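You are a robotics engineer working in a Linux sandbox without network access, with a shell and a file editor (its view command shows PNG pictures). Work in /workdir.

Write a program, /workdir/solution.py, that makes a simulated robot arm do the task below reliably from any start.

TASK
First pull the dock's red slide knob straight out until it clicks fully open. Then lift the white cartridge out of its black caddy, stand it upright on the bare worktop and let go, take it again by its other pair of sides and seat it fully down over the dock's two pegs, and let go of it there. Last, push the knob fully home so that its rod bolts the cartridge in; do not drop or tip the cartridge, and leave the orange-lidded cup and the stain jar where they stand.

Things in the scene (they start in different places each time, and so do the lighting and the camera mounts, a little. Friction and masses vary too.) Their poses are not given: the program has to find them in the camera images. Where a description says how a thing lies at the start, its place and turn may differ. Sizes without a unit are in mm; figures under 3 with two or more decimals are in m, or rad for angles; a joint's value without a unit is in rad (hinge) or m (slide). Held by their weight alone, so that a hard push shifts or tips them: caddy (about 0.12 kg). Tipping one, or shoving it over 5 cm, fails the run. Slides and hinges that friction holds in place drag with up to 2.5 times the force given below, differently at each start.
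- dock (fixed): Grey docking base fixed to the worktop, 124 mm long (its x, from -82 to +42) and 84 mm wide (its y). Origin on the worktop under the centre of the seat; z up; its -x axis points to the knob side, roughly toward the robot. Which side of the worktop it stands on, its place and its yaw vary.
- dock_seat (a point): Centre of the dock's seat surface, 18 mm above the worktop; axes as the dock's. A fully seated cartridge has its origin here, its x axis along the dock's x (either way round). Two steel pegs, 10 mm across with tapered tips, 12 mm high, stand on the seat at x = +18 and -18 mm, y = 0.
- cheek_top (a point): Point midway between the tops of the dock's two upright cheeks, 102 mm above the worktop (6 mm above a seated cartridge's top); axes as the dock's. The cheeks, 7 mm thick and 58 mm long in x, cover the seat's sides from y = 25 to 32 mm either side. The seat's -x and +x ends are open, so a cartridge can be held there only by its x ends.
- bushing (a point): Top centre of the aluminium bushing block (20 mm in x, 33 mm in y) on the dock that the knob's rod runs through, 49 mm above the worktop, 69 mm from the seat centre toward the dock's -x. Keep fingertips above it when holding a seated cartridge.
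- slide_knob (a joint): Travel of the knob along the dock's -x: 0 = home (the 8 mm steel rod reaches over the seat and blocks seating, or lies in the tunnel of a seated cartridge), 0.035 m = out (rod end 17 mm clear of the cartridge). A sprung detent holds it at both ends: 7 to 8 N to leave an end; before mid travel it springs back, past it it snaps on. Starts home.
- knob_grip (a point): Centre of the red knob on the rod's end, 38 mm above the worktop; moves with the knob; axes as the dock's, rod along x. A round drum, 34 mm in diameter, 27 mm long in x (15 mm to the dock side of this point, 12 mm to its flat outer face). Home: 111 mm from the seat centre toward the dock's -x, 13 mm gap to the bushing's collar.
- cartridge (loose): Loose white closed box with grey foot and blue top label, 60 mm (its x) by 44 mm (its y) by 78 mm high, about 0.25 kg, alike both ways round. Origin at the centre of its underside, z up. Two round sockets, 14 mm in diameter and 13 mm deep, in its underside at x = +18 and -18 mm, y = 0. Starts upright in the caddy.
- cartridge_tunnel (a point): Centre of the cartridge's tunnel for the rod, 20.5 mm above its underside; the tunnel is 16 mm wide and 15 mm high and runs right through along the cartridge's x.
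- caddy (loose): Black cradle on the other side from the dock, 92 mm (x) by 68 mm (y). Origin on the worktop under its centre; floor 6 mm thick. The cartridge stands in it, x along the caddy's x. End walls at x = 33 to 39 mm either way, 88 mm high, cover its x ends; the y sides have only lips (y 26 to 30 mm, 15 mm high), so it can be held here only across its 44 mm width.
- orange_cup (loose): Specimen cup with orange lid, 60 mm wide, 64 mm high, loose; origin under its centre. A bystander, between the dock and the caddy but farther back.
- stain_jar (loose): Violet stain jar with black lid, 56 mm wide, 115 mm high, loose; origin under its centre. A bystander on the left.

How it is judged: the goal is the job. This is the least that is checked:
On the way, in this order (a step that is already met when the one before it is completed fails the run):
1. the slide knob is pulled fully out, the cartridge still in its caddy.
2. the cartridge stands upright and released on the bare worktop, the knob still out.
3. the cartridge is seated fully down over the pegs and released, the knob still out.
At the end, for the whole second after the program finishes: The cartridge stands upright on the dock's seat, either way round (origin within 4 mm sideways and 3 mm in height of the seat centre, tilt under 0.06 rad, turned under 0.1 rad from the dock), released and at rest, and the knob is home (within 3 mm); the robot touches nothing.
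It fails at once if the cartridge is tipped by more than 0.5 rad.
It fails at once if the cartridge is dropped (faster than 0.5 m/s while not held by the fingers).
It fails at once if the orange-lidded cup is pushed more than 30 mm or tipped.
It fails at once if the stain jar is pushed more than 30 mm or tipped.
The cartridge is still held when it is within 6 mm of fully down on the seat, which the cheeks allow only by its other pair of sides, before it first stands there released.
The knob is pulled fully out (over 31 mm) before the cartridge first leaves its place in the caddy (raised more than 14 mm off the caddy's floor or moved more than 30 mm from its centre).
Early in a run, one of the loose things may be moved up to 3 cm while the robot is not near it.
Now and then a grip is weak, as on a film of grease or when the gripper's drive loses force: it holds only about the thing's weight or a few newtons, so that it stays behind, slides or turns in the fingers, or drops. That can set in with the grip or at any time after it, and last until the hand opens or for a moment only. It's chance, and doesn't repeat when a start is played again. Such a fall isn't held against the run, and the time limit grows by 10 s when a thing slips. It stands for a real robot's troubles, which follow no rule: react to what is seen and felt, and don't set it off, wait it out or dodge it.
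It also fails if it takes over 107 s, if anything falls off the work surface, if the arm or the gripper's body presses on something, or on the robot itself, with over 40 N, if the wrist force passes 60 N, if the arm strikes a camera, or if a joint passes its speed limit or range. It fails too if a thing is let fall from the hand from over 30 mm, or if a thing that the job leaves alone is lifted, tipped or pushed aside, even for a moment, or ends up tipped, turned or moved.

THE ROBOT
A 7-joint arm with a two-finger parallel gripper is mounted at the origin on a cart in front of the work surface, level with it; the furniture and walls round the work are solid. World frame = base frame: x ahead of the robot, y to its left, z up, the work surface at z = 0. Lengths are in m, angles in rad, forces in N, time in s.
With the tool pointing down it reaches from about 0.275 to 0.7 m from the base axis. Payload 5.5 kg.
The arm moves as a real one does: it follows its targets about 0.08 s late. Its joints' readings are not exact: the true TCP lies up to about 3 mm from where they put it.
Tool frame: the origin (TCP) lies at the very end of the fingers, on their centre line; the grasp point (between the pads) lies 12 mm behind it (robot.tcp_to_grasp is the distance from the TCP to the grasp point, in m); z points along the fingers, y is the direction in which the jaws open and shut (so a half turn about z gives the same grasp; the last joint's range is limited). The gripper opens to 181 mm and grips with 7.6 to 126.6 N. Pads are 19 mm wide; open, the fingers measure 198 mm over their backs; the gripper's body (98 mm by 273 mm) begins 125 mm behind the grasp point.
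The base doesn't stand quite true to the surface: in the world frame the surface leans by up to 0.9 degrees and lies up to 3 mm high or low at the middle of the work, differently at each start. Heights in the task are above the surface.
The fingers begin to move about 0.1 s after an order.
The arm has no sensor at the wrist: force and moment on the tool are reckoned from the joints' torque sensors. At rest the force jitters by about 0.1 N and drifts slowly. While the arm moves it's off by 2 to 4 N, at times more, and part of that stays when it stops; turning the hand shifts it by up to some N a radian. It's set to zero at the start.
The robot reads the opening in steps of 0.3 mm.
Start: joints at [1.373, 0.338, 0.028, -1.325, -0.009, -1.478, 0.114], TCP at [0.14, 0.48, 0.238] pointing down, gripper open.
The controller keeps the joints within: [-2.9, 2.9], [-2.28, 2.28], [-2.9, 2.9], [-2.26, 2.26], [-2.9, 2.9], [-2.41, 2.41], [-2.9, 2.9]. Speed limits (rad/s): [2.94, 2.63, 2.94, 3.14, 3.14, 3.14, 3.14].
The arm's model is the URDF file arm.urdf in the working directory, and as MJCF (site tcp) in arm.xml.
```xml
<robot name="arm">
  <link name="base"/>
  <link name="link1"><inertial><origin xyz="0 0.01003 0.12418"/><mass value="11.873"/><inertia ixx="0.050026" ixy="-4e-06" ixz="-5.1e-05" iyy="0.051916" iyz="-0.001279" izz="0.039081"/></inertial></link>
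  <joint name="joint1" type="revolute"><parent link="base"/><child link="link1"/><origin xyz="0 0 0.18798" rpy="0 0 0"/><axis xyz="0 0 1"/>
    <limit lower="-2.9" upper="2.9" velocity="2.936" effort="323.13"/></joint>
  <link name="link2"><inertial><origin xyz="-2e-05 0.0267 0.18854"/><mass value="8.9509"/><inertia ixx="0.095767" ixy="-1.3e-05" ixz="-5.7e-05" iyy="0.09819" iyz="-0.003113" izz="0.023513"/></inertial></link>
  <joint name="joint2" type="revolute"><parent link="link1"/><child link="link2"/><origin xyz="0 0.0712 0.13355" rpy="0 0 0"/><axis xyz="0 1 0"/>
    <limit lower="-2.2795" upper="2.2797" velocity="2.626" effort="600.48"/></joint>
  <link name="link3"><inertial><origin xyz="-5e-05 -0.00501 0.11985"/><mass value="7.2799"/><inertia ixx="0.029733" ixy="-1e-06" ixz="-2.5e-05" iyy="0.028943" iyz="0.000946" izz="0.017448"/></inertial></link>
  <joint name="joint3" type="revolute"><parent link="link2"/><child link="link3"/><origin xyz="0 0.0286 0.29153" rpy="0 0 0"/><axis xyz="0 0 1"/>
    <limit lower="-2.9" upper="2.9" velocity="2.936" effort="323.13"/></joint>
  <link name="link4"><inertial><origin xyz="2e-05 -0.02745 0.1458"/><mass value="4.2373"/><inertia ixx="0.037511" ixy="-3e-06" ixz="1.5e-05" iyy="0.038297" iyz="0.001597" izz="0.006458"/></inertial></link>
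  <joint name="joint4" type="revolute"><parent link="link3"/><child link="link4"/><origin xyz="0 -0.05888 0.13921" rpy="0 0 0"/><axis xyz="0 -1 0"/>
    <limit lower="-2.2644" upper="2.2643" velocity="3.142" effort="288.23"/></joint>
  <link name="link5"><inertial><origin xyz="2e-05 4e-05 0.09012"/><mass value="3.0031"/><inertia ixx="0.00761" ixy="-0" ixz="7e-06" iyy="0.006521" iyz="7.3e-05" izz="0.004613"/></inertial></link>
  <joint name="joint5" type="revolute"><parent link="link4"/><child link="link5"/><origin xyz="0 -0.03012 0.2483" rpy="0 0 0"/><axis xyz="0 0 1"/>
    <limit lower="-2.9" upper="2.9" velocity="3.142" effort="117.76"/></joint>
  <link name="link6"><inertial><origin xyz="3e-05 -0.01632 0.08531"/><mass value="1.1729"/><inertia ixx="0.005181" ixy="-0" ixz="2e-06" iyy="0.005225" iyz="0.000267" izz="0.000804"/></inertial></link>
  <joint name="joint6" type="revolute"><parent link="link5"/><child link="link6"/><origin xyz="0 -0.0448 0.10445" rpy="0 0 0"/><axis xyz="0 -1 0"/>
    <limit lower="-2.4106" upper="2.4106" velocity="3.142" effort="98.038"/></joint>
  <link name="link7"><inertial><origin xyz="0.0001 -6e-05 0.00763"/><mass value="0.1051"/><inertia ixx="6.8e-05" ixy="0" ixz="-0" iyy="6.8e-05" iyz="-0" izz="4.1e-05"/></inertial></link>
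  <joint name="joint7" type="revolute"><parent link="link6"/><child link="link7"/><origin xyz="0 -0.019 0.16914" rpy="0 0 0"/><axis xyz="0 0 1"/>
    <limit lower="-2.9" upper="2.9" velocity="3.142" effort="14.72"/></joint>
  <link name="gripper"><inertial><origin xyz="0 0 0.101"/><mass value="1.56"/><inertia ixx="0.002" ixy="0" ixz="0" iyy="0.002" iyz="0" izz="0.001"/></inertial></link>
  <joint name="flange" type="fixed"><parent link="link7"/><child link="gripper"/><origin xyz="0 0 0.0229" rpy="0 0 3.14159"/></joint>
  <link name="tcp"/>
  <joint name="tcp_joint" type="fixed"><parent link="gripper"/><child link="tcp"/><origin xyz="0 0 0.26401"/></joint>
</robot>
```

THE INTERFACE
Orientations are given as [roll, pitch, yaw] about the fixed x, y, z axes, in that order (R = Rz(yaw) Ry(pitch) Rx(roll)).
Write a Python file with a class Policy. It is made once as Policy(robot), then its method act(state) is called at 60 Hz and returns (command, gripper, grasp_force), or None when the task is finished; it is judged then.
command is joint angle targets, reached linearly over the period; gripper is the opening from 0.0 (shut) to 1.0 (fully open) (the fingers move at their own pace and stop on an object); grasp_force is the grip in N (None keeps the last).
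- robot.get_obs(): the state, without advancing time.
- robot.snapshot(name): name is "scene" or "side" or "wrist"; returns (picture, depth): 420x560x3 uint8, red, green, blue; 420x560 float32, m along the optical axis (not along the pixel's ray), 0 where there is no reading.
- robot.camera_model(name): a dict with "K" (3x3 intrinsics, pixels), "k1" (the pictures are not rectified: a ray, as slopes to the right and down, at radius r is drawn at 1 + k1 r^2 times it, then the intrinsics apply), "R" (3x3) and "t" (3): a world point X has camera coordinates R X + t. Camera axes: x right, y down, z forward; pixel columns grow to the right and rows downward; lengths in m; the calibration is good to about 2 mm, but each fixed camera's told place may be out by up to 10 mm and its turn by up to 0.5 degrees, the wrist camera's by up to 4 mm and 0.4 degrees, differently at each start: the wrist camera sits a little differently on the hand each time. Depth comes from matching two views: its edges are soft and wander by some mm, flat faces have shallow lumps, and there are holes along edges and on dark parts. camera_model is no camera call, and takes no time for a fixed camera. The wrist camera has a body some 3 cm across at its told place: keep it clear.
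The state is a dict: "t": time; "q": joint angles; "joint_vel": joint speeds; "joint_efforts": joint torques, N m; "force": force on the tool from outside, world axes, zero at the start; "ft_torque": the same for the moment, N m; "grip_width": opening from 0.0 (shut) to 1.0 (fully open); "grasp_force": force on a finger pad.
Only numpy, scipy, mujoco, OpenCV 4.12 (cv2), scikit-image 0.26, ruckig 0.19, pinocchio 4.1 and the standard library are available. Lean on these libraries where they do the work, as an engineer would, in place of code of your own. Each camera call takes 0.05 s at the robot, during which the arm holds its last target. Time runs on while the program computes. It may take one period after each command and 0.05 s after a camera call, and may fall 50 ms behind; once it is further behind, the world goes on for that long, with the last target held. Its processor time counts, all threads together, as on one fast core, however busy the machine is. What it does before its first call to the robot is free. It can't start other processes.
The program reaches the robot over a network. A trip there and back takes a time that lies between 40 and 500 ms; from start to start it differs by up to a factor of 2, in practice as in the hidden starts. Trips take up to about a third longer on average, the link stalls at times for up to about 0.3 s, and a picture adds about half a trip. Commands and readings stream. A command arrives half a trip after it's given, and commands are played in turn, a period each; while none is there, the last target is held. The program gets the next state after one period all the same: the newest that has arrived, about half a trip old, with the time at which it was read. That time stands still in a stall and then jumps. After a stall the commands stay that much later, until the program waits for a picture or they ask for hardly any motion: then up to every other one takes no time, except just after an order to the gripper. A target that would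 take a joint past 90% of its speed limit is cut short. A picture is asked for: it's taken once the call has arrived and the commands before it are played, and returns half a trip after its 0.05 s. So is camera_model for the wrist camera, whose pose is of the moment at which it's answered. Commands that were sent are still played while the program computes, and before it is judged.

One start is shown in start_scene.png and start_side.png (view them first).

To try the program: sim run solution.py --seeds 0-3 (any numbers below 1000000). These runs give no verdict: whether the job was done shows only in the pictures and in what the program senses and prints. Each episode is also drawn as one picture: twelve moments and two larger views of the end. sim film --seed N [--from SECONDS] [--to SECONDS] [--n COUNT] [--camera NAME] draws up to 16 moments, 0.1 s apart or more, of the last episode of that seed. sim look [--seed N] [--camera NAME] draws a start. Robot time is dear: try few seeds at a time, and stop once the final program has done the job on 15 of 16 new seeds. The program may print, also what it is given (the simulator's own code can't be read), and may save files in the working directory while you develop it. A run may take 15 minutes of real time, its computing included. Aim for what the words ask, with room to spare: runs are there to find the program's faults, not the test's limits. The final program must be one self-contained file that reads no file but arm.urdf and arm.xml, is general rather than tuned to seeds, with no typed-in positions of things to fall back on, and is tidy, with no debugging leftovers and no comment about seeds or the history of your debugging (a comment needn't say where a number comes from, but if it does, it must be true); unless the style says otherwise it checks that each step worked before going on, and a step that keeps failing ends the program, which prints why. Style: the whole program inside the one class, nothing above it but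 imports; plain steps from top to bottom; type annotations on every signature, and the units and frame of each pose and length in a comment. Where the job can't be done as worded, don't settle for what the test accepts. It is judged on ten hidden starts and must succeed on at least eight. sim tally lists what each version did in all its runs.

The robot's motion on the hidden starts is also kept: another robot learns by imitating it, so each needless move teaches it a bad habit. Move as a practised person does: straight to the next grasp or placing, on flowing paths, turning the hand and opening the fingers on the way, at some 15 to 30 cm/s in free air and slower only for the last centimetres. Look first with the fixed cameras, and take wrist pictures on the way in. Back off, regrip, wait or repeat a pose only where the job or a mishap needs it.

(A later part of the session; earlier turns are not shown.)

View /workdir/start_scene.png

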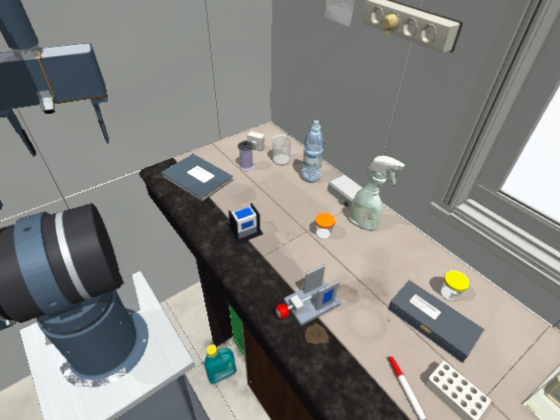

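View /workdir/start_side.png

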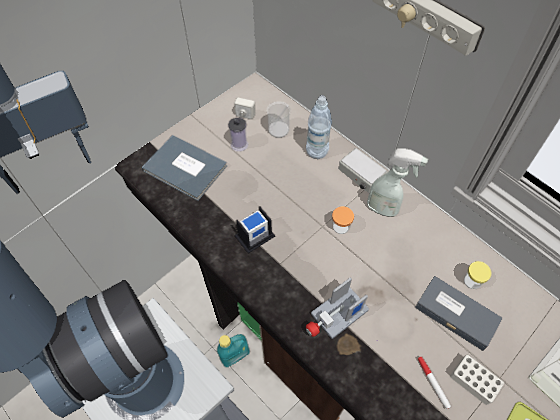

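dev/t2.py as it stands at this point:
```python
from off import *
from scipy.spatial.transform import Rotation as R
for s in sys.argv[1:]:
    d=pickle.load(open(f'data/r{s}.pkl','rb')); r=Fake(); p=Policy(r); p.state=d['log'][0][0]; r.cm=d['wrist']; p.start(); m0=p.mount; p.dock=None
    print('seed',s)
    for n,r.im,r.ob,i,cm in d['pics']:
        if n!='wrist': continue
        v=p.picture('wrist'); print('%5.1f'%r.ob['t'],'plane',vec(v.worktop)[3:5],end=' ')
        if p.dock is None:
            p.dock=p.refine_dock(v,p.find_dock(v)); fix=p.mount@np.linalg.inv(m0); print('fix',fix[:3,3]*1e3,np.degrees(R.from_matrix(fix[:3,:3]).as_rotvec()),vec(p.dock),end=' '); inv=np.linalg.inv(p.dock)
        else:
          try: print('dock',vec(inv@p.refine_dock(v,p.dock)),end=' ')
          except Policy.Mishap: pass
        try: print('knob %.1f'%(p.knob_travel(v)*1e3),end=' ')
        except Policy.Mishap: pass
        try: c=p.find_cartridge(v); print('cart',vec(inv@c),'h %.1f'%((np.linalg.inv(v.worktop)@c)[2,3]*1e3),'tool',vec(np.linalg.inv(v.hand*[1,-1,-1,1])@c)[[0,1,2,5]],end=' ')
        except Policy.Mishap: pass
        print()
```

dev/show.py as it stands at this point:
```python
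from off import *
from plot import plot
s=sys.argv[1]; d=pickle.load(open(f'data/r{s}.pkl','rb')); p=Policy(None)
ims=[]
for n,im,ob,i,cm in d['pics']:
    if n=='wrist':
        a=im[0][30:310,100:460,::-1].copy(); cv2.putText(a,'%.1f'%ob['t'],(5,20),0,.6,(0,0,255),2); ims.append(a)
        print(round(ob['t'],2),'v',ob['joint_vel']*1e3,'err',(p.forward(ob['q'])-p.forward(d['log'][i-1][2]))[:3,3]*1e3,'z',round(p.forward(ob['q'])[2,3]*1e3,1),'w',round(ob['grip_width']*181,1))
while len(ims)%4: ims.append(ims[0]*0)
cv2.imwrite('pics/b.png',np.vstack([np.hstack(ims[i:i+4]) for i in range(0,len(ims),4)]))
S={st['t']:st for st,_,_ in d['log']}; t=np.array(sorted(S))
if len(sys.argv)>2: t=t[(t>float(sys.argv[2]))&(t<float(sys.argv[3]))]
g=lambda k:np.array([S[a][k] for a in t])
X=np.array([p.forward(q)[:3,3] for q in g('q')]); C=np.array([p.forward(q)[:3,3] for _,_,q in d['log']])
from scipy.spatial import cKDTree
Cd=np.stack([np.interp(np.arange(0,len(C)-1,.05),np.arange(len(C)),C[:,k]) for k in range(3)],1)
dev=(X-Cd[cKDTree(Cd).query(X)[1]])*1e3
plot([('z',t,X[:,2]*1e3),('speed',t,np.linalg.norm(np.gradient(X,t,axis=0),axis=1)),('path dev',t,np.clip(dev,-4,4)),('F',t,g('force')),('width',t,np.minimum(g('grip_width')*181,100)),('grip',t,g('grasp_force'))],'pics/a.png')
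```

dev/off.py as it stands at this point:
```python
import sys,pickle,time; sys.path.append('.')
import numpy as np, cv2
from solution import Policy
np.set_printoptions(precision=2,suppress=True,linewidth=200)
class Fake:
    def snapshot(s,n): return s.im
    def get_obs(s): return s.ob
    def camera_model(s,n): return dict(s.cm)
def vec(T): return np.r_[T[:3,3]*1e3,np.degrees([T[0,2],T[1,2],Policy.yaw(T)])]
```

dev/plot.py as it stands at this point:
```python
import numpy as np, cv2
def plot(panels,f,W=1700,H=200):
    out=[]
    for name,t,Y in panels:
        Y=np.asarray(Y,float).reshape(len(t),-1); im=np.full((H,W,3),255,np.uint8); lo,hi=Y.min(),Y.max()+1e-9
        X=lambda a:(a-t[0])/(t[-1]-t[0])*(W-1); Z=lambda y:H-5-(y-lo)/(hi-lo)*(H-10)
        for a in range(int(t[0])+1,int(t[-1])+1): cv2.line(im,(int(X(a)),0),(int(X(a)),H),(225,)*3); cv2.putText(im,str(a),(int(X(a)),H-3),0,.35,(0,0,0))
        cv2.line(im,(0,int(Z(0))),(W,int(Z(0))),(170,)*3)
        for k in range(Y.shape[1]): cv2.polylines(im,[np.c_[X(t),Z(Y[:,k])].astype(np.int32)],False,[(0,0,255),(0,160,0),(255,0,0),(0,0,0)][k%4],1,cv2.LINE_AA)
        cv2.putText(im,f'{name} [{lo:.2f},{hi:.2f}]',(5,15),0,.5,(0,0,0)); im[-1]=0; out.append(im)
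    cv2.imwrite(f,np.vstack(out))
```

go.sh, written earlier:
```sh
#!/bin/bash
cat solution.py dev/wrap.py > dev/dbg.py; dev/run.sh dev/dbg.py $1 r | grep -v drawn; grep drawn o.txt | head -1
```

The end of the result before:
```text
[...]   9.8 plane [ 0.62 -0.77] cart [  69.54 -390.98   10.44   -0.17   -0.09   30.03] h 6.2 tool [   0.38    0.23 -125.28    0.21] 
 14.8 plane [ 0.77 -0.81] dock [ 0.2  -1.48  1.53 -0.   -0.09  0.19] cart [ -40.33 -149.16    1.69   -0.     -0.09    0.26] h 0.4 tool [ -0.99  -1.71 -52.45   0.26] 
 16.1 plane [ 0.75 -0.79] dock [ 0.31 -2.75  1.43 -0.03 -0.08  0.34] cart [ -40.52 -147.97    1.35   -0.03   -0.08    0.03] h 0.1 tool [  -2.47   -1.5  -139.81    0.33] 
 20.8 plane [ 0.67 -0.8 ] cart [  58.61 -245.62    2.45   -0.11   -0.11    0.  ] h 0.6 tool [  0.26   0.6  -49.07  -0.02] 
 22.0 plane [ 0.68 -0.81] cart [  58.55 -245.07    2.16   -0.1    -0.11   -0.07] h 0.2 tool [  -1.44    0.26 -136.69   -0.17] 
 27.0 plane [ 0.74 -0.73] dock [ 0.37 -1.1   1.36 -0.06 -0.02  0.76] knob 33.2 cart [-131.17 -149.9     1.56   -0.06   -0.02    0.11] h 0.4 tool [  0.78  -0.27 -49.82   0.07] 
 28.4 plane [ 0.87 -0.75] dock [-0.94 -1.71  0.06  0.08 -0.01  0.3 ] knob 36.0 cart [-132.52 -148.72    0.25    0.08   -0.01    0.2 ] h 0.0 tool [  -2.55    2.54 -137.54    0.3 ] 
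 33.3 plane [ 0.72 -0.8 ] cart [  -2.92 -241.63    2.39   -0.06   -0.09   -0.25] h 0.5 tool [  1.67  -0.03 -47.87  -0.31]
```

```bash
cd /workdir; dev/go.sh 9-10; OMP_NUM_THREADS=1 python dev/t2.py 9 10; python dev/show.py 10
```

View /workdir/pics/a.png

View /workdir/pics/b.png

```text
seed 9: ran (29.4 s, 0.42 s of it while the program computed)
  peaks (forces smoothed over 0.04 s; joint_speed as a share of its limit): {'wrist_N': 39.24, 'joint_speed': 0.65}
  printed:
    lean -0.2
    push_knob, try 1: the knob is still 3 mm out
    Done: the cartridge is seated and the knob is home.
seed 10: ran (36.53 s, 0.42 s of it while the program computed)
  peaks (forces smoothed over 0.04 s; joint_speed as a share of its limit): {'wrist_N': 38.29, 'joint_speed': 0.51}
  printed:
    push_knob, try 1: the knob is still 3 mm out
    push_knob, try 2: the knob is still 3 mm out
    push_knob, try 3: the knob is still 3 mm out
    push_knob, try 4: the knob is still 3 mm out
    Stopped: push_knob failed 4 times.
2 run
seed 9 drawn, picture: /workdir/pics/film_23_9.png
seed 9
  3.7 plane [0.8  0.05] fix [-0.72 -1.64  1.65] [-0.03 -0.24  0.14] [621.85 -55.77  -3.45   0.8    0.05  10.9 ] knob 0.2 
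  6.9 plane [0.8  0.07] dock [-0.32 -0.58 -0.03 -0.    0.02  0.18] knob 34.7 
  9.6 plane [0.89 0.15] cart [ 73.9  324.43   4.3    0.11   0.09   7.07] h 5.9 tool [   1.55   -0.38 -131.5     1.57] 
 14.3 plane [1.02 0.18] dock [-1.88 -0.51 -2.08  0.24  0.1   0.08] cart [-106.58  184.75   -1.73    0.24    0.1    -0.11] h 0.2 tool [ -3.57   0.55 -51.65  -0.24] 
 18.5 plane [0.87 0.04] dock [ 0.25  1.2  -0.49  0.07 -0.02  0.33] knob 33.4 cart [  0.44  -0.8  129.26   0.07  -0.02  -0.21] h 129.8 tool [-10.97   0.5  -48.53  89.86] 
 20.9 plane [0.87 0.04] dock [ 0.24  0.39 -0.59  0.07 -0.02  0.15] knob 32.3 cart [ 0.3   1.01 17.46  0.07 -0.02  0.36] h 18.1 tool [-10.98   0.46 -48.48  89.89] 
 25.0 plane [0.77 0.02] dock [-1.81  0.47  0.07 -0.03 -0.02  0.36] knob 2.8 cart [-0.78  1.85 18.08 -0.03 -0.02  0.14] h 18.0 tool [ -0.97 156.87 -56.64  89.8 ] 
 27.9 plane [0.78 0.02] dock [-1.84  0.45  0.06 -0.02 -0.02  0.37] knob 2.6 cart [-0.78  1.82 18.08 -0.02 -0.02  0.31] h 18.0 tool [ -0.16 156.68 -56.6   90.03] 
seed 10
  3.3 plane [ 0.78 -0.71] fix [ 2.05  2.69 -1.89] [-0.1   0.06  0.12] [629.84 127.11  -2.37   0.78  -0.71 -14.23] knob 0.3 
  7.1 plane [ 0.77 -0.68] dock [ 0.45 -1.18  0.27 -0.03  0.03  0.08] knob 34.1 
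 10.0 plane [ 0.7  -0.85] cart [  68.31 -389.7     8.75   -0.05   -0.15   30.52] h 6.1 tool [   0.52    1.35 -126.9     0.61] 
 15.2 plane [ 0.85 -0.77] dock [-1.08 -1.27  0.61  0.08 -0.05  0.18] cart [ -41.34 -148.22    1.11    0.08   -0.05    0.03] h 0.6 tool [ -1.99  -0.84 -52.65   0.03] 
 19.3 plane [ 1.01 -0.67] dock [-0.34  0.04  0.19  0.21  0.1   0.21] knob 34.0 cart [ -0.82  -0.98 134.69   0.21   0.1    0.25] h 134.5 tool [  0.77   1.2  -49.77 -89.82] 
 21.7 plane [ 1.   -0.61] dock [ 0.58 -0.52  0.3   0.18  0.15  0.36] knob 32.6 cart [ 0.07 -0.2  18.54  0.18  0.15 -0.08] h 18.2 tool [  0.66   1.12 -49.48 -90.12] 
 26.0 plane [ 1.01 -0.54] dock [-2.52 -0.48 -0.42  0.17  0.22  0.18] knob 3.3 cart [-0.43 -0.23 17.62  0.17  0.22 -0.46] h 18.0 tool [  -0.3  -157.8   -57.45  -90.68] 
 29.1 plane [ 1.01 -0.54] dock [-2.5  -0.36 -0.44  0.18  0.22  0.33] knob 3.3 cart [-0.43 -1.13 17.62  0.18  0.22  0.22] h 18.1 tool [  -1.54 -157.93  -57.74  -89.99] 
 32.1 plane [ 1.01 -0.53] dock [-2.49 -0.39 -0.4   0.17  0.23  0.19] knob 3.2 cart [-0.42 -0.23 17.62  0.17  0.23 -0.55] h 18.0 tool [  -0.39 -157.71  -57.59  -90.78] 
 35.1 plane [ 1.01 -0.55] dock [-2.51 -0.37 -0.47  0.18  0.22  0.31] knob 3.3 cart [-0.41 -1.13 17.61  0.18  0.22  0.32] h 18.1 tool [  -1.38 -157.75  -57.79  -89.91] 
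3.26 v [ 0.31  0.9   0.76 -0.19  0.45  0.18  0.47] err [-0.13  0.17 -0.23] z 134.8 w 69.9
7.08 v [-0.3  -8.58 -0.94 -1.22 20.59  0.85  7.28] err [-0.28 -1.5  -1.9 ] z 29.1 w 61.8
10.0 v [ 1.77  0.57 -0.71 -0.31 16.16 -0.63 -5.37] err [-0.36 -0.83  0.65] z 128.7 w 62.0
15.21 v [  0.94   9.14   0.27 -14.87   1.28  -0.07   1.09] err [ 0.46 -1.04  0.77] z 50.8 w 89.9
19.28 v [-0.61 -0.21  0.68 -1.72 25.39  0.18  5.58] err [ 0.09 -1.35  0.84] z 182.0 w 60.1
21.73 v [ 1.65  0.63  0.81 -0.27  0.48  0.24  1.25] err [ 0.21 -0.21  0.56] z 65.6 w 60.1
25.97 v [ 1.06  2.18  0.58  0.36  0.66 -0.4  -0.36] err [ 0.04 -0.02 -0.12] z 75.8 w 0.5
29.08 v [-0.58 -0.75  0.33  1.17 -0.09 -1.33  0.95] err [-0.02  0.33  0.16] z 76.1 w 0.5
32.06 v [ 0.04 -0.03 -1.07  0.74 -0.41 -1.52  0.78] err [ 0.13  0.03 -0.02] z 75.9 w 0.5
35.07 v [-0.12  1.08  0.29 -0.89 -2.   -0.95  0.61] err [0.13 0.11 0.15] z 76.1 w 0.5
```

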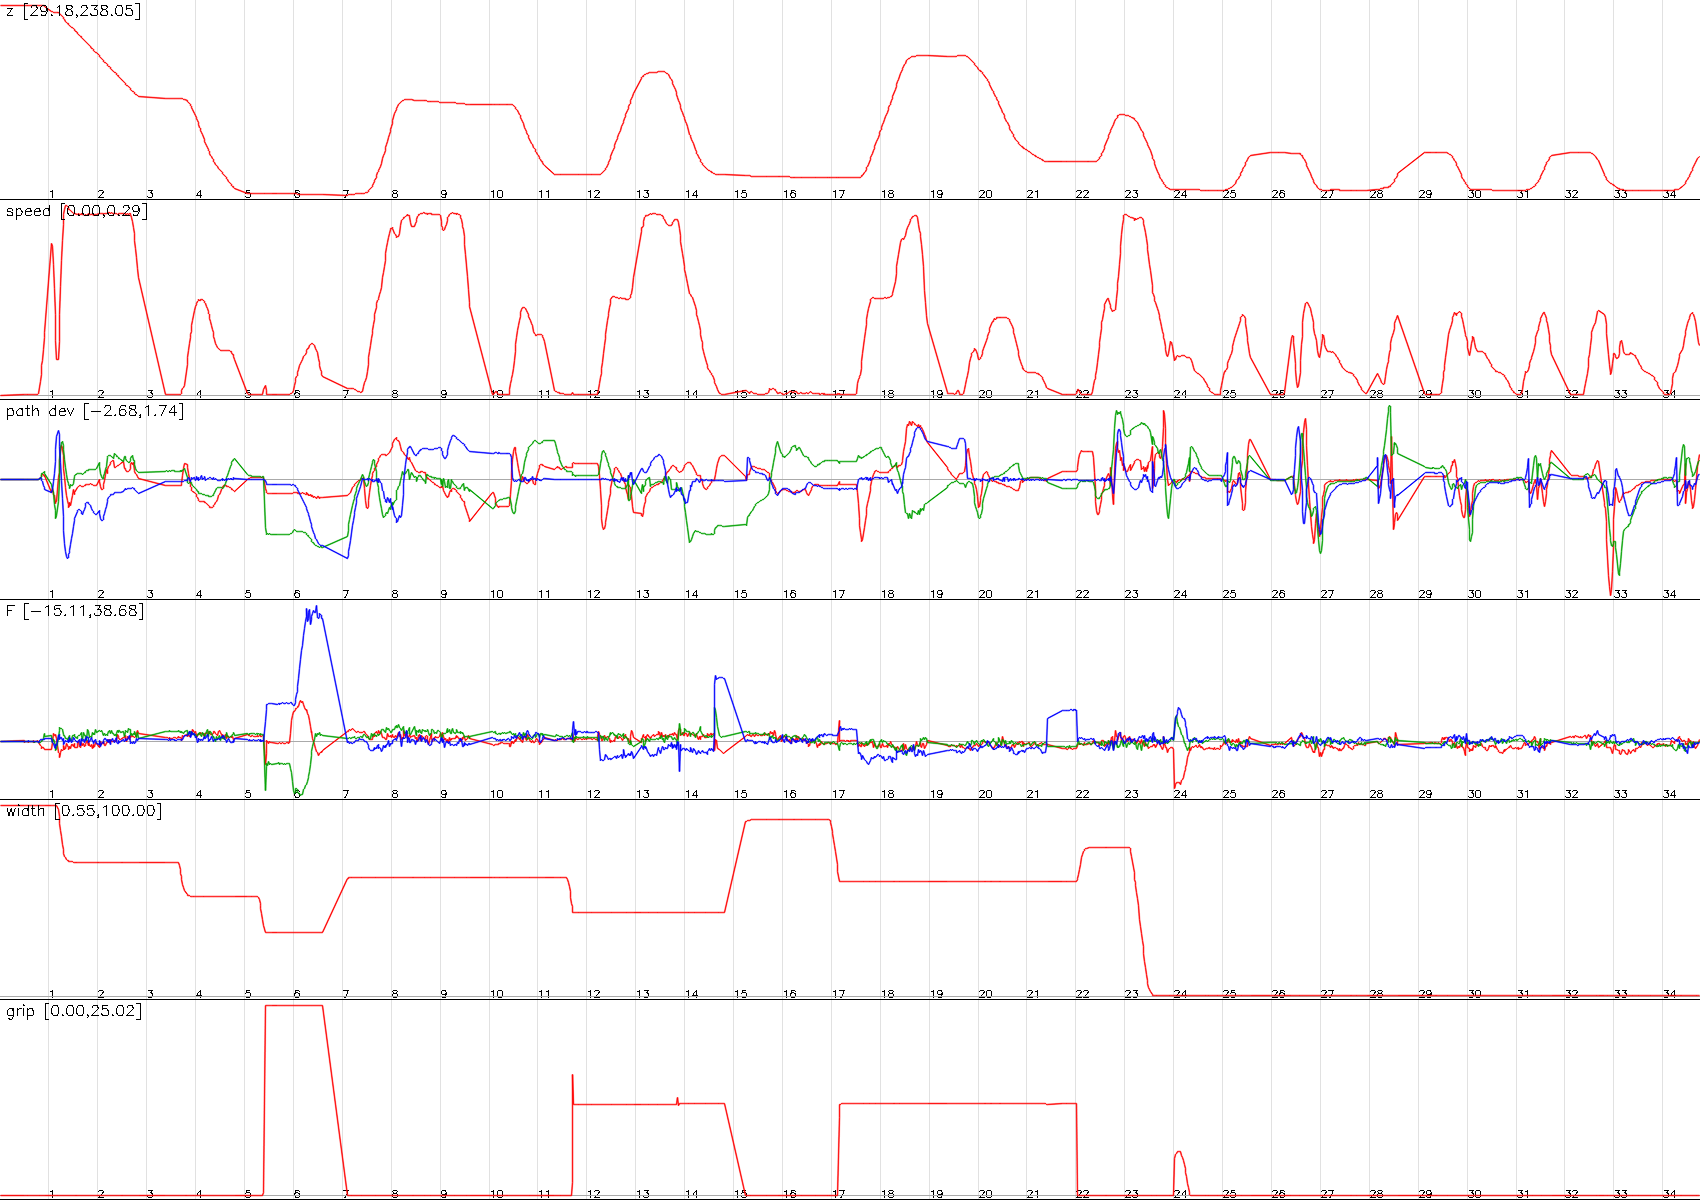

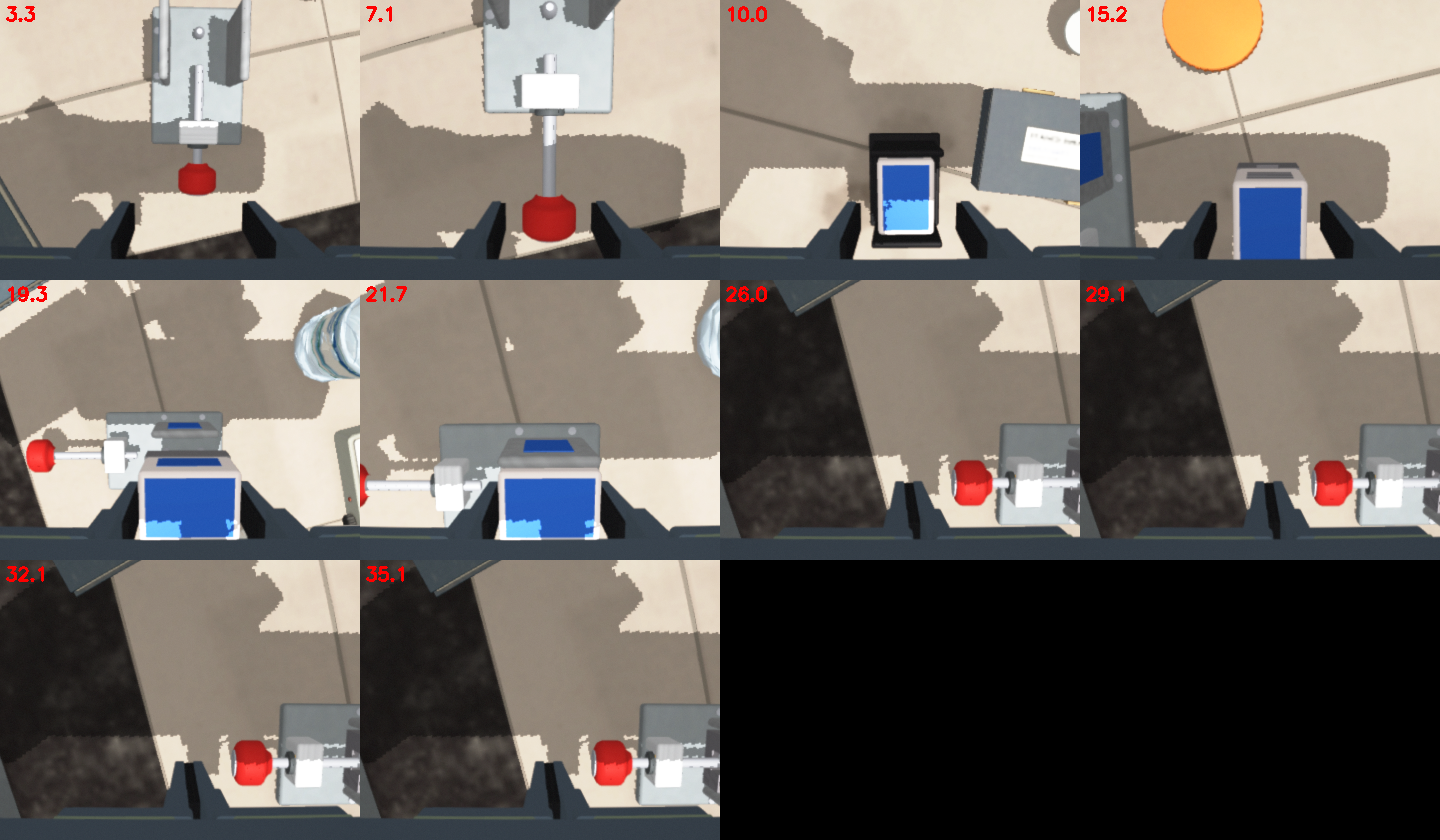

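```bash
cd /workdir; cat > dev/v17.py <<'E'
from off import *; from plot import plot; import mujoco
p=Policy(None)
for s in sys.argv[1:]:
    d=pickle.load(open(f'data/r{s}.pkl','rb')); r=Fake(); p=Policy(r); p.state=d['log'][0][0]; r.cm=d['wrist']; p.start()
    _,r.im,r.ob,_,_=d['pics'][1]; v=p.picture('wrist'); dock=p.refine_dock(v,p.find_dock(v)); inv=np.linalg.inv(dock)
    i1=d['pics'][2][3]; print('seed',s)
    for i in range(i1-105,i1+12,4):
        st,c,j=d['log'][i]; p.data.qpos[:]=st['q']; mujoco.mj_forward(p.model,p.data); u=st['joint_efforts']-p.data.qfrc_bias
        print('%.2f'%st['t'],(inv@p.forward(j))[:3,3]*1e3,(inv@p.forward(st['q']))[:3,3]*1e3,'F',inv[:3,:3]@st['force'],'u',u[[0,1,3,4,5]].round(1),'ff',((c[0]-j)*1e3)[[0,1,3,4,5]].round(1))
    i0=d['pics'][6][3]; i1=d['pics'][7][3]
    for st,c,j in d['log'][i0+130:i1-30:3]: print('%.2f'%st['t'],(inv@p.forward(st['q']))[:3,3]*1e3,'F',inv[:3,:3]@st['force'],round(st['grip_width']*181,1))
E
OMP_NUM_THREADS=1 python dev/v17.py 10 9
```

```text
seed 10
4.80 [-112.    0.   31.] [-112.24    0.4    37.  ] F [0.33 1.92 0.88] u [ 11.7  27.1 -19.5  -6.6   4.5] ff [ 0.  -0.1  0.  -0.  -0. ]
4.80 [-112.    0.   31.] [-112.24    0.4    37.  ] F [0.33 1.92 0.88] u [ 11.7  27.1 -19.5  -6.6   4.5] ff [ 0. -0.  0. -0. -0.]
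4.80 [-112.    0.   31.] [-112.24    0.4    37.  ] F [0.33 1.92 0.88] u [ 11.7  27.1 -19.5  -6.6   4.5] ff [ 0. -0.  0. -0. -0.]
5.06 [-112.    0.   31.] [-112.03    0.11   31.1 ] F [1.32 2.76 0.63] u [ 13.3  24.3 -19.9  -6.1   4.3] ff [ 0. -0.  0. -0. -0.]
5.09 [-112.    0.   31.] [-111.99    0.1    31.11] F [1.15 2.66 0.44] u [ 13.7  23.2 -19.8  -6.2   4.3] ff [ 0. -0.  0. -0. -0.]
5.18 [-112.    0.   31.] [-111.97    0.09   31.11] F [0.88 2.49 0.5 ] u [ 13.9  23.3 -20.   -6.2   4.5] ff [ 0. -0.  0. -0. -0.]
5.26 [-112.    0.   31.] [-111.96    0.08   31.11] F [1.04 2.58 0.2 ] u [ 13.3  25.6 -20.4  -6.2   4.6] ff [ 0. -0.  0. -0. -0.]
5.32 [-112.    0.   31.] [-111.96    0.08   31.12] F [1.21 2.46 0.37] u [ 13.6  25.6 -20.6  -6.3   4.6] ff [ 0. -0.  0. -0.  0.]
5.37 [-112.    0.   31.] [-111.96    0.09   31.11] F [1.12 2.47 0.41] u [ 13.7  25.7 -20.7  -6.3   4.7] ff [ 0. -0.  0. -0.  0.]
5.46 [-112.01    0.     31.  ] [-111.98   -1.32   30.89] F [ 1.74 -5.75 10.66] u [ 13.2  25.9 -15.   -2.1   4.8] ff [ 0.  -0.3 -0.1  0.   0. ]
5.51 [-112.23    0.     31.  ] [-112.    -1.3   30.9] F [ 1.56 -6.22 10.78] u [ 13.2  25.9 -16.   -2.1   4.8] ff [ 0.7 -4.1 -0.7  0.3  0.2]
5.54 [-113.26    0.     31.  ] [-111.99   -1.31   30.89] F [ 1.19 -6.23 10.73] u [ 13.3  25.9 -15.9  -2.2   4.8] ff [ 1.3 -6.  -1.4  1.1  0.3]
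5.54 [-115.59    0.     31.  ] [-111.99   -1.31   30.89] F [ 1.19 -6.23 10.73] u [ 13.3  25.9 -15.9  -2.2   4.8] ff [ 1.5 -6.  -1.6  2.1  0.3]
5.72 [-119.23    0.     31.  ] [-111.99   -1.32   30.89] F [ 1.01 -6.07 10.71] u [ 13.3  25.9 -15.9  -2.2   4.8] ff [ 1.3 -4.6 -1.1  2.8  0.2]
5.79 [-123.67    0.     31.  ] [-111.99   -1.31   30.9 ] F [ 0.83 -6.25 10.92] u [ 13.3  25.9 -15.9  -2.2   4.8] ff [ 0.8 -2.7 -0.2  2.7  0. ]
5.86 [-128.33    0.     31.  ] [-111.99   -1.31   30.9 ] F [ 0.99 -6.05 11.03] u [ 14.1  17.5 -16.8  -2.1   4.9] ff [ 0.3 -1.2  0.4  2.2 -0. ]
5.91 [-133.    0.   31.] [-112.     -1.31   30.89] F [ 0.88 -6.01 10.93] u [ 18.5 -16.8 -20.9  -1.9   5.3] ff [ 0.  -0.4  0.5  1.7 -0. ]
5.98 [-137.6    0.    31. ] [-112.09   -1.26   30.89] F [ 9.92 -9.07 10.72] u [ 22.7 -43.1 -28.8  -0.6   5.2] ff [-0.1  0.2  0.6  1.3 -0.1]
6.05 [-141.73    0.     31.  ] [-113.01   -1.23   30.85] F [ 12.3  -10.55  12.19] u [ 27.3 -42.3 -31.4   1.2   4.8] ff [-0.5  0.9  1.   0.9 -0.1]
6.11 [-144.75    0.     31.  ] [-114.87   -1.26   30.74] F [ 13.07 -11.64  18.27] u [ 27.7 -37.2 -32.9   2.7   4.4] ff [-0.8  1.6  1.4  0.5 -0.2]
6.18 [-146.39    0.     31.  ] [-118.46   -1.25   30.56] F [ 14.15 -11.4   27.57] u [ 26.5 -27.7 -34.6   3.5   4.1] ff [-0.9  1.6  1.3  0.2 -0.2]
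6.26 [-146.94    0.     31.  ] [-123.     -1.3    30.37] F [10.96 -9.25 35.6 ] u [ 24.  -20.4 -35.    3.    4.3] ff [-0.6  0.8  0.6  0.1 -0.1]
6.32 [-147.    0.   31.] [-127.09   -1.37   30.2 ] F [ 8.87 -7.37 36.64] u [ 22.3 -18.8 -34.3   3.1   4.9] ff [-0.3  0.4  0.2  0.  -0. ]
6.38 [-147.   -0.   31.] [-131.63   -1.49   29.93] F [ 2.99 -1.57 35.37] u [ 17.5 -17.  -31.6   2.7   5.6] ff [-0.1  0.1  0.   0.  -0. ]
6.45 [-147.   -0.   31.] [-137.49   -1.59   29.66] F [-3.16  1.94 36.6 ] u [ 10.6  -9.3 -27.5   2.5   6.6] ff [-0.  0.  0.  0. -0.]
6.53 [-147.   -0.   31.] [-142.23   -1.64   29.51] F [-4.56  1.97 35.39] u [  7.   -2.2 -23.4   2.3   7. ] ff [-0.  0.  0.  0. -0.]
6.58 [-147.   -0.   31.] [-144.62   -1.64   29.49] F [-4.09  1.6  34.78] u [  6.9  -1.1 -23.    2.1   7. ] ff [-0.  0.  0.  0. -0.]
7.12 [-147.      0.     31.05] [-147.01   -1.24   29.25] F [2.65 1.55 0.04] u [  8.9 -36.8 -21.    6.2   3.6] ff [-0.  -0.2  2.4  0.  -4.1]
7.21 [-147.     -0.     31.84] [-147.01   -0.63   29.93] F [ 3.22  1.98 -0.62] u [  7.8 -31.8 -21.2   6.2   3.4] ff [-0.3 -1.1  8.6  0.  -5.3]
7.27 [-147.     -0.     34.66] [-146.94   -0.35   30.36] F [2.49 1.41 0.26] u [  7.3 -29.5 -21.1   6.2   3.5] ff [-1.2 -2.2  8.6  0.  -4.4]
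23.88 [-175.6    -1.33   36.47] F [-2.74 -1.22 -0.21] 0.5
23.96 [-169.64   -0.75   34.85] F [-1.84  0.75  1.05] 0.5
23.99 [-167.14   -0.52   34.75] F [-2.31 -0.2   0.67] 0.5
24.06 [-163.58   -0.67   34.59] F [-13.12   4.35   6.82] 0.5
24.08 [-162.04   -0.61   34.58] F [-12.53   2.4    8.29] 0.5
24.13 [-159.04   -0.53   34.61] F [-12.83   0.24   8.57] 0.5
24.20 [-154.95   -0.45   34.69] F [-10.31  -1.56   6.35] 0.5
24.25 [-151.94   -0.34   34.76] F [-6.9  -2.84  4.45] 0.5
24.31 [-148.53   -0.07   34.79] F [-3.06 -2.52  0.54] 0.5
24.35 [-146.14    0.32   34.85] F [-2.61 -0.13  0.16] 0.5
24.41 [-143.22    0.29   34.97] F [-1.7   0.37  0.93] 0.5
24.46 [-141.33    0.17   34.96] F [-1.21 -0.16  0.89] 0.5
24.48 [-140.48    0.1    34.92] F [-1.72 -0.14  0.27] 0.5
24.53 [-138.85   -0.04   34.81] F [-0.91 -0.31  0.36] 0.5
24.57 [-137.6    -0.14   34.73] F [-1.49 -0.13 -0.28] 0.5
24.62 [-136.31   -0.22   34.67] F [-2.11 -0.35  0.8 ] 0.5
24.70 [-134.97   -0.29   34.66] F [-1.98 -0.41  1.29] 0.5
24.76 [-134.44   -0.3    34.67] F [-2.01  0.11  1.15] 0.5
24.81 [-134.26   -0.29   34.69] F [-2.32  0.23  0.99] 0.5
24.84 [-134.22   -0.29   34.7 ] F [-2.01  0.4   1.1 ] 0.5
24.91 [-134.23   -0.3    34.7 ] F [-2.2   0.32  1.33] 0.5
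24.95 [-134.23   -0.29   34.7 ] F [-2.08  0.19  1.23] 0.5
25.00 [-134.76   -0.35   34.73] F [-1.26  0.51  1.28] 0.5
25.05 [-136.37   -0.57   34.9 ] F [-0.6  -0.56  1.04] 0.5
seed 9
4.88 [-111.8     0.     38.74] [-111.66   -0.21   56.62] F [-2.72 -2.04  1.26] u [ -9.9  34.6 -20.6  -5.7   5.3] ff [-0.1  0.2 -0.2 -0.2  0.1]
4.97 [-111.9     0.     34.98] [-111.64   -0.18   50.86] F [-3.42 -2.24  0.78] u [-10.1  36.6 -20.5  -5.6   5.4] ff [-0.1 -0.4  0.2 -0.1 -0.1]
5.03 [-111.96    0.     32.47] [-111.69   -0.14   46.28] F [-3.88 -2.19  0.17] u [-10.3  33.3 -18.9  -5.6   5. ] ff [-0.1 -0.9  0.4 -0.1 -0.2]
5.10 [-111.99    0.     31.31] [-111.91   -0.06   41.99] F [-2.82 -1.75  0.3 ] u [-10.7  33.4 -19.8  -5.7   5.3] ff [-0.  -0.9  0.3 -0.  -0.1]
5.16 [-112.      0.     31.02] [-111.84   -0.06   38.51] F [-4.08 -2.44 -1.16] u [-10.6  30.1 -18.6  -5.6   5.1] ff [-0.  -0.4  0.1 -0.   0. ]
5.23 [-112.   -0.   31.] [-111.86   -0.01   34.7 ] F [-3.11 -1.57 -0.47] u [-11.1  24.2 -17.3  -5.7   4.7] ff [-0.  -0.2  0.   0.  -0. ]
5.30 [-112.   -0.   31.] [-111.99    0.03   32.45] F [-3.95 -2.32 -0.2 ] u [-10.7  22.5 -16.7  -5.6   4.8] ff [-0.  -0.1  0.   0.  -0. ]
5.37 [-112.   -0.   31.] [-112.03    0.06   31.34] F [-3.27 -2.72 -0.33] u [-10.7  24.9 -17.5  -5.6   4.8] ff [-0. -0.  0.  0. -0.]
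5.43 [-112.   -0.   31.] [-111.97    0.05   31.03] F [-3.13 -2.6  -0.56] u [-10.8  28.  -18.7  -5.6   4.8] ff [-0. -0.  0.  0. -0.]
5.50 [-112.   -0.   31.] [-111.91    0.02   31.04] F [-3.19 -2.92 -0.47] u [-10.7  27.5 -18.6  -5.5   4.9] ff [-0. -0.  0.  0. -0.]
5.57 [-112.   -0.   31.] [-111.9     0.02   31.04] F [-3.11 -2.91 -0.5 ] u [-10.8  27.2 -18.6  -5.5   4.9] ff [-0. -0.  0.  0. -0.]
5.62 [-112.    0.   31.] [-111.9    -0.52   31.09] F [-5.62 -6.4  -2.69] u [ -7.5  27.2 -18.4  -2.8   4.5] ff [-0.  -0.1 -0.   0.   0. ]
5.69 [-112.13   -0.     31.  ] [-111.9    -0.55   31.09] F [-4.52 -4.69 -3.3 ] u [-10.3  27.1 -18.7  -2.9   4.4] ff [-0.2 -3.4 -0.9  0.1  0.1]
5.77 [-112.89   -0.     31.  ] [-111.9    -0.55   31.1 ] F [-4.05 -4.65 -2.93] u [-10.3  27.  -18.8  -2.2   4.2] ff [-0.8 -6.1 -1.6  0.4  0.2]
5.83 [-114.88   -0.     31.  ] [-111.9    -0.55   31.09] F [-4.26 -4.64 -3.27] u [-10.4  23.8 -19.3  -1.7   4.2] ff [-1.1 -6.4 -1.9  1.   0.3]
5.90 [-118.22   -0.     31.  ] [-111.92   -0.54   31.07] F [-1.28 -5.1  -2.23] u [-12.3 -15.8 -22.1  -1.    4.4] ff [-1.  -5.3 -1.5  1.5  0.2]
5.96 [-122.53   -0.     31.  ] [-111.97   -0.56   30.9 ] F [ 1.12 -3.73  6.15] u [-14.6 -46.3 -26.9  -0.2   3.1] ff [-0.8 -3.4 -0.6  1.7  0.1]
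6.03 [-127.17   -0.     31.  ] [-112.36   -0.69   31.08] F [ 6.62  3.02 -2.38] u [-17.5 -45.3 -31.6   1.1   1.4] ff [-0.4 -1.5  0.2  1.7 -0. ]
6.10 [-131.83   -0.     31.  ] [-114.53   -0.68   31.04] F [8.07 1.82 1.23] u [-18.4 -41.6 -31.8   2.1   1.2] ff [-0.2 -0.5  0.4  1.5 -0. ]
6.17 [-136.47   -0.     31.  ] [-117.6    -0.68   30.86] F [ 8.71  2.1  11.12] u [-18.  -35.4 -33.7   2.8   0.7] ff [-0.1  0.   0.5  1.4 -0.1]
6.22 [-140.78   -0.     31.  ] [-120.89   -0.69   30.72] F [ 9.53  1.98 18.99] u [-18.1 -28.7 -35.6   3.1   0.5] ff [ 0.1  0.7  0.9  1.1 -0.1]
6.29 [-144.12   -0.     31.  ] [-125.39   -0.68   30.58] F [ 4.7   0.86 27.58] u [-16.9 -23.5 -35.3   3.3   1.9] ff [ 0.3  1.5  1.4  0.8 -0.2]
6.33 [-146.11   -0.     31.  ] [-128.66   -0.66   30.5 ] F [ 0.86 -0.76 31.84] u [-15.7 -21.1 -34.2   3.3   3.2] ff [ 0.4  1.8  1.5  0.4 -0.2]
6.42 [-146.39   -0.     31.  ] [-135.99   -0.59   30.33] F [-6.47 -3.35 39.53] u [-12.  -11.4 -29.1   3.    6.5] ff [ 0.4  1.8  1.2  0.  -0.1]
6.49 [-146.39   -0.     31.  ] [-141.96   -0.56   30.14] F [-7.79 -4.72 37.16] u [ -9.1  -2.7 -23.    2.5   7.5] ff [ 0.2  0.6  0.2  0.  -0. ]
6.53 [-146.39   -0.     31.  ] [-144.33   -0.58   30.06] F [-9.3  -3.97 38.01] u [ -8.5   0.4 -21.1   2.3   7.7] ff [ 0.1  0.2  0.   0.  -0. ]
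6.64 [-146.39   -0.     31.  ] [-146.93   -0.62   30.11] F [-5.35 -1.38 33.41] u [-10.9  -1.6 -22.8   1.3   6. ] ff [ 0.   0.1  0.   0.  -0. ]
6.97 [-146.39    0.     31.05] [-147.88   -0.31   29.38] F [-2.88 -2.07 -1.13] u [-12.5 -36.9 -16.7   4.7   5.4] ff [ 0.  -0.1  2.2  0.  -4.6]
7.05 [-146.39    0.     31.84] [-147.64   -0.38   29.8 ] F [-3.36 -2.08 -1.3 ] u [-12.6 -33.1 -15.8   5.8   5.6] ff [ 0.  -1.1  7.9  0.4 -5.8]
7.11 [-146.39    0.     34.66] [-147.42   -0.44   30.19] F [-2.88 -2.54 -1.66] u [-12.7 -30.7 -15.5   6.7   5.7] ff [ 0.  -2.4  7.9  1.1 -4.8]
23.05 [-168.51    0.32   34.09] F [-7.7   1.78 -0.9 ] 0.5
23.07 [-166.78    0.26   33.96] F [-16.67   1.17   2.26] 0.5
23.15 [-163.52    0.48   33.61] F [-18.57   0.11   8.79] 0.5
23.20 [-160.44    0.45   33.52] F [-19.09   1.8    9.72] 0.5
23.26 [-156.58    0.4    33.57] F [-17.59   4.21   7.37] 0.5
23.29 [-154.29    0.37   33.64] F [-14.63   4.96   4.04] 0.5
23.32 [-152.55    0.33   33.71] F [-13.34   5.79   2.96] 0.5
23.40 [-146.8     0.04   33.94] F [-7.54  2.81 -1.71] 0.5
23.44 [-144.41   -0.08   34.07] F [-7.26  2.32 -1.5 ] 0.5
23.50 [-142.06   -0.02   34.12] F [-7.14  1.13 -1.45] 0.5
23.54 [-140.65    0.1    34.04] F [-7.21  0.82 -1.69] 0.5
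23.57 [-139.84    0.18   33.97] F [-7.5   0.33 -1.72] 0.5
23.63 [-137.78    0.37   33.78] F [-8.21  0.52 -1.31] 0.5
23.69 [-136.16    0.49   33.68] F [-7.71 -0.16 -1.35] 0.5
23.74 [-135.05    0.57   33.64] F [-8.15  0.44 -1.71] 0.5
23.77 [-134.51    0.61   33.63] F [-7.64  0.54 -1.83] 0.5
23.85 [-133.81    0.66   33.64] F [-8.71  0.47 -1.69] 0.5
23.91 [-133.64    0.67   33.66] F [-8.72  0.58 -1.02] 0.5
23.96 [-133.64    0.67   33.67] F [-8.7   0.71 -1.09] 0.5
24.00 [-133.64    0.67   33.67] F [-8.7   0.57 -1.3 ] 0.5
24.05 [-133.63    0.67   33.68] F [-8.48  0.37 -1.11] 0.5
24.09 [-134.13    0.77   33.73] F [-7.23  0.34 -1.93] 0.5
24.13 [-135.51    0.77   33.86] F [-7.15  0.57 -1.84] 0.5
24.18 [-137.07    0.61   34.23] F [-6.4   1.48 -1.78] 0.5
```

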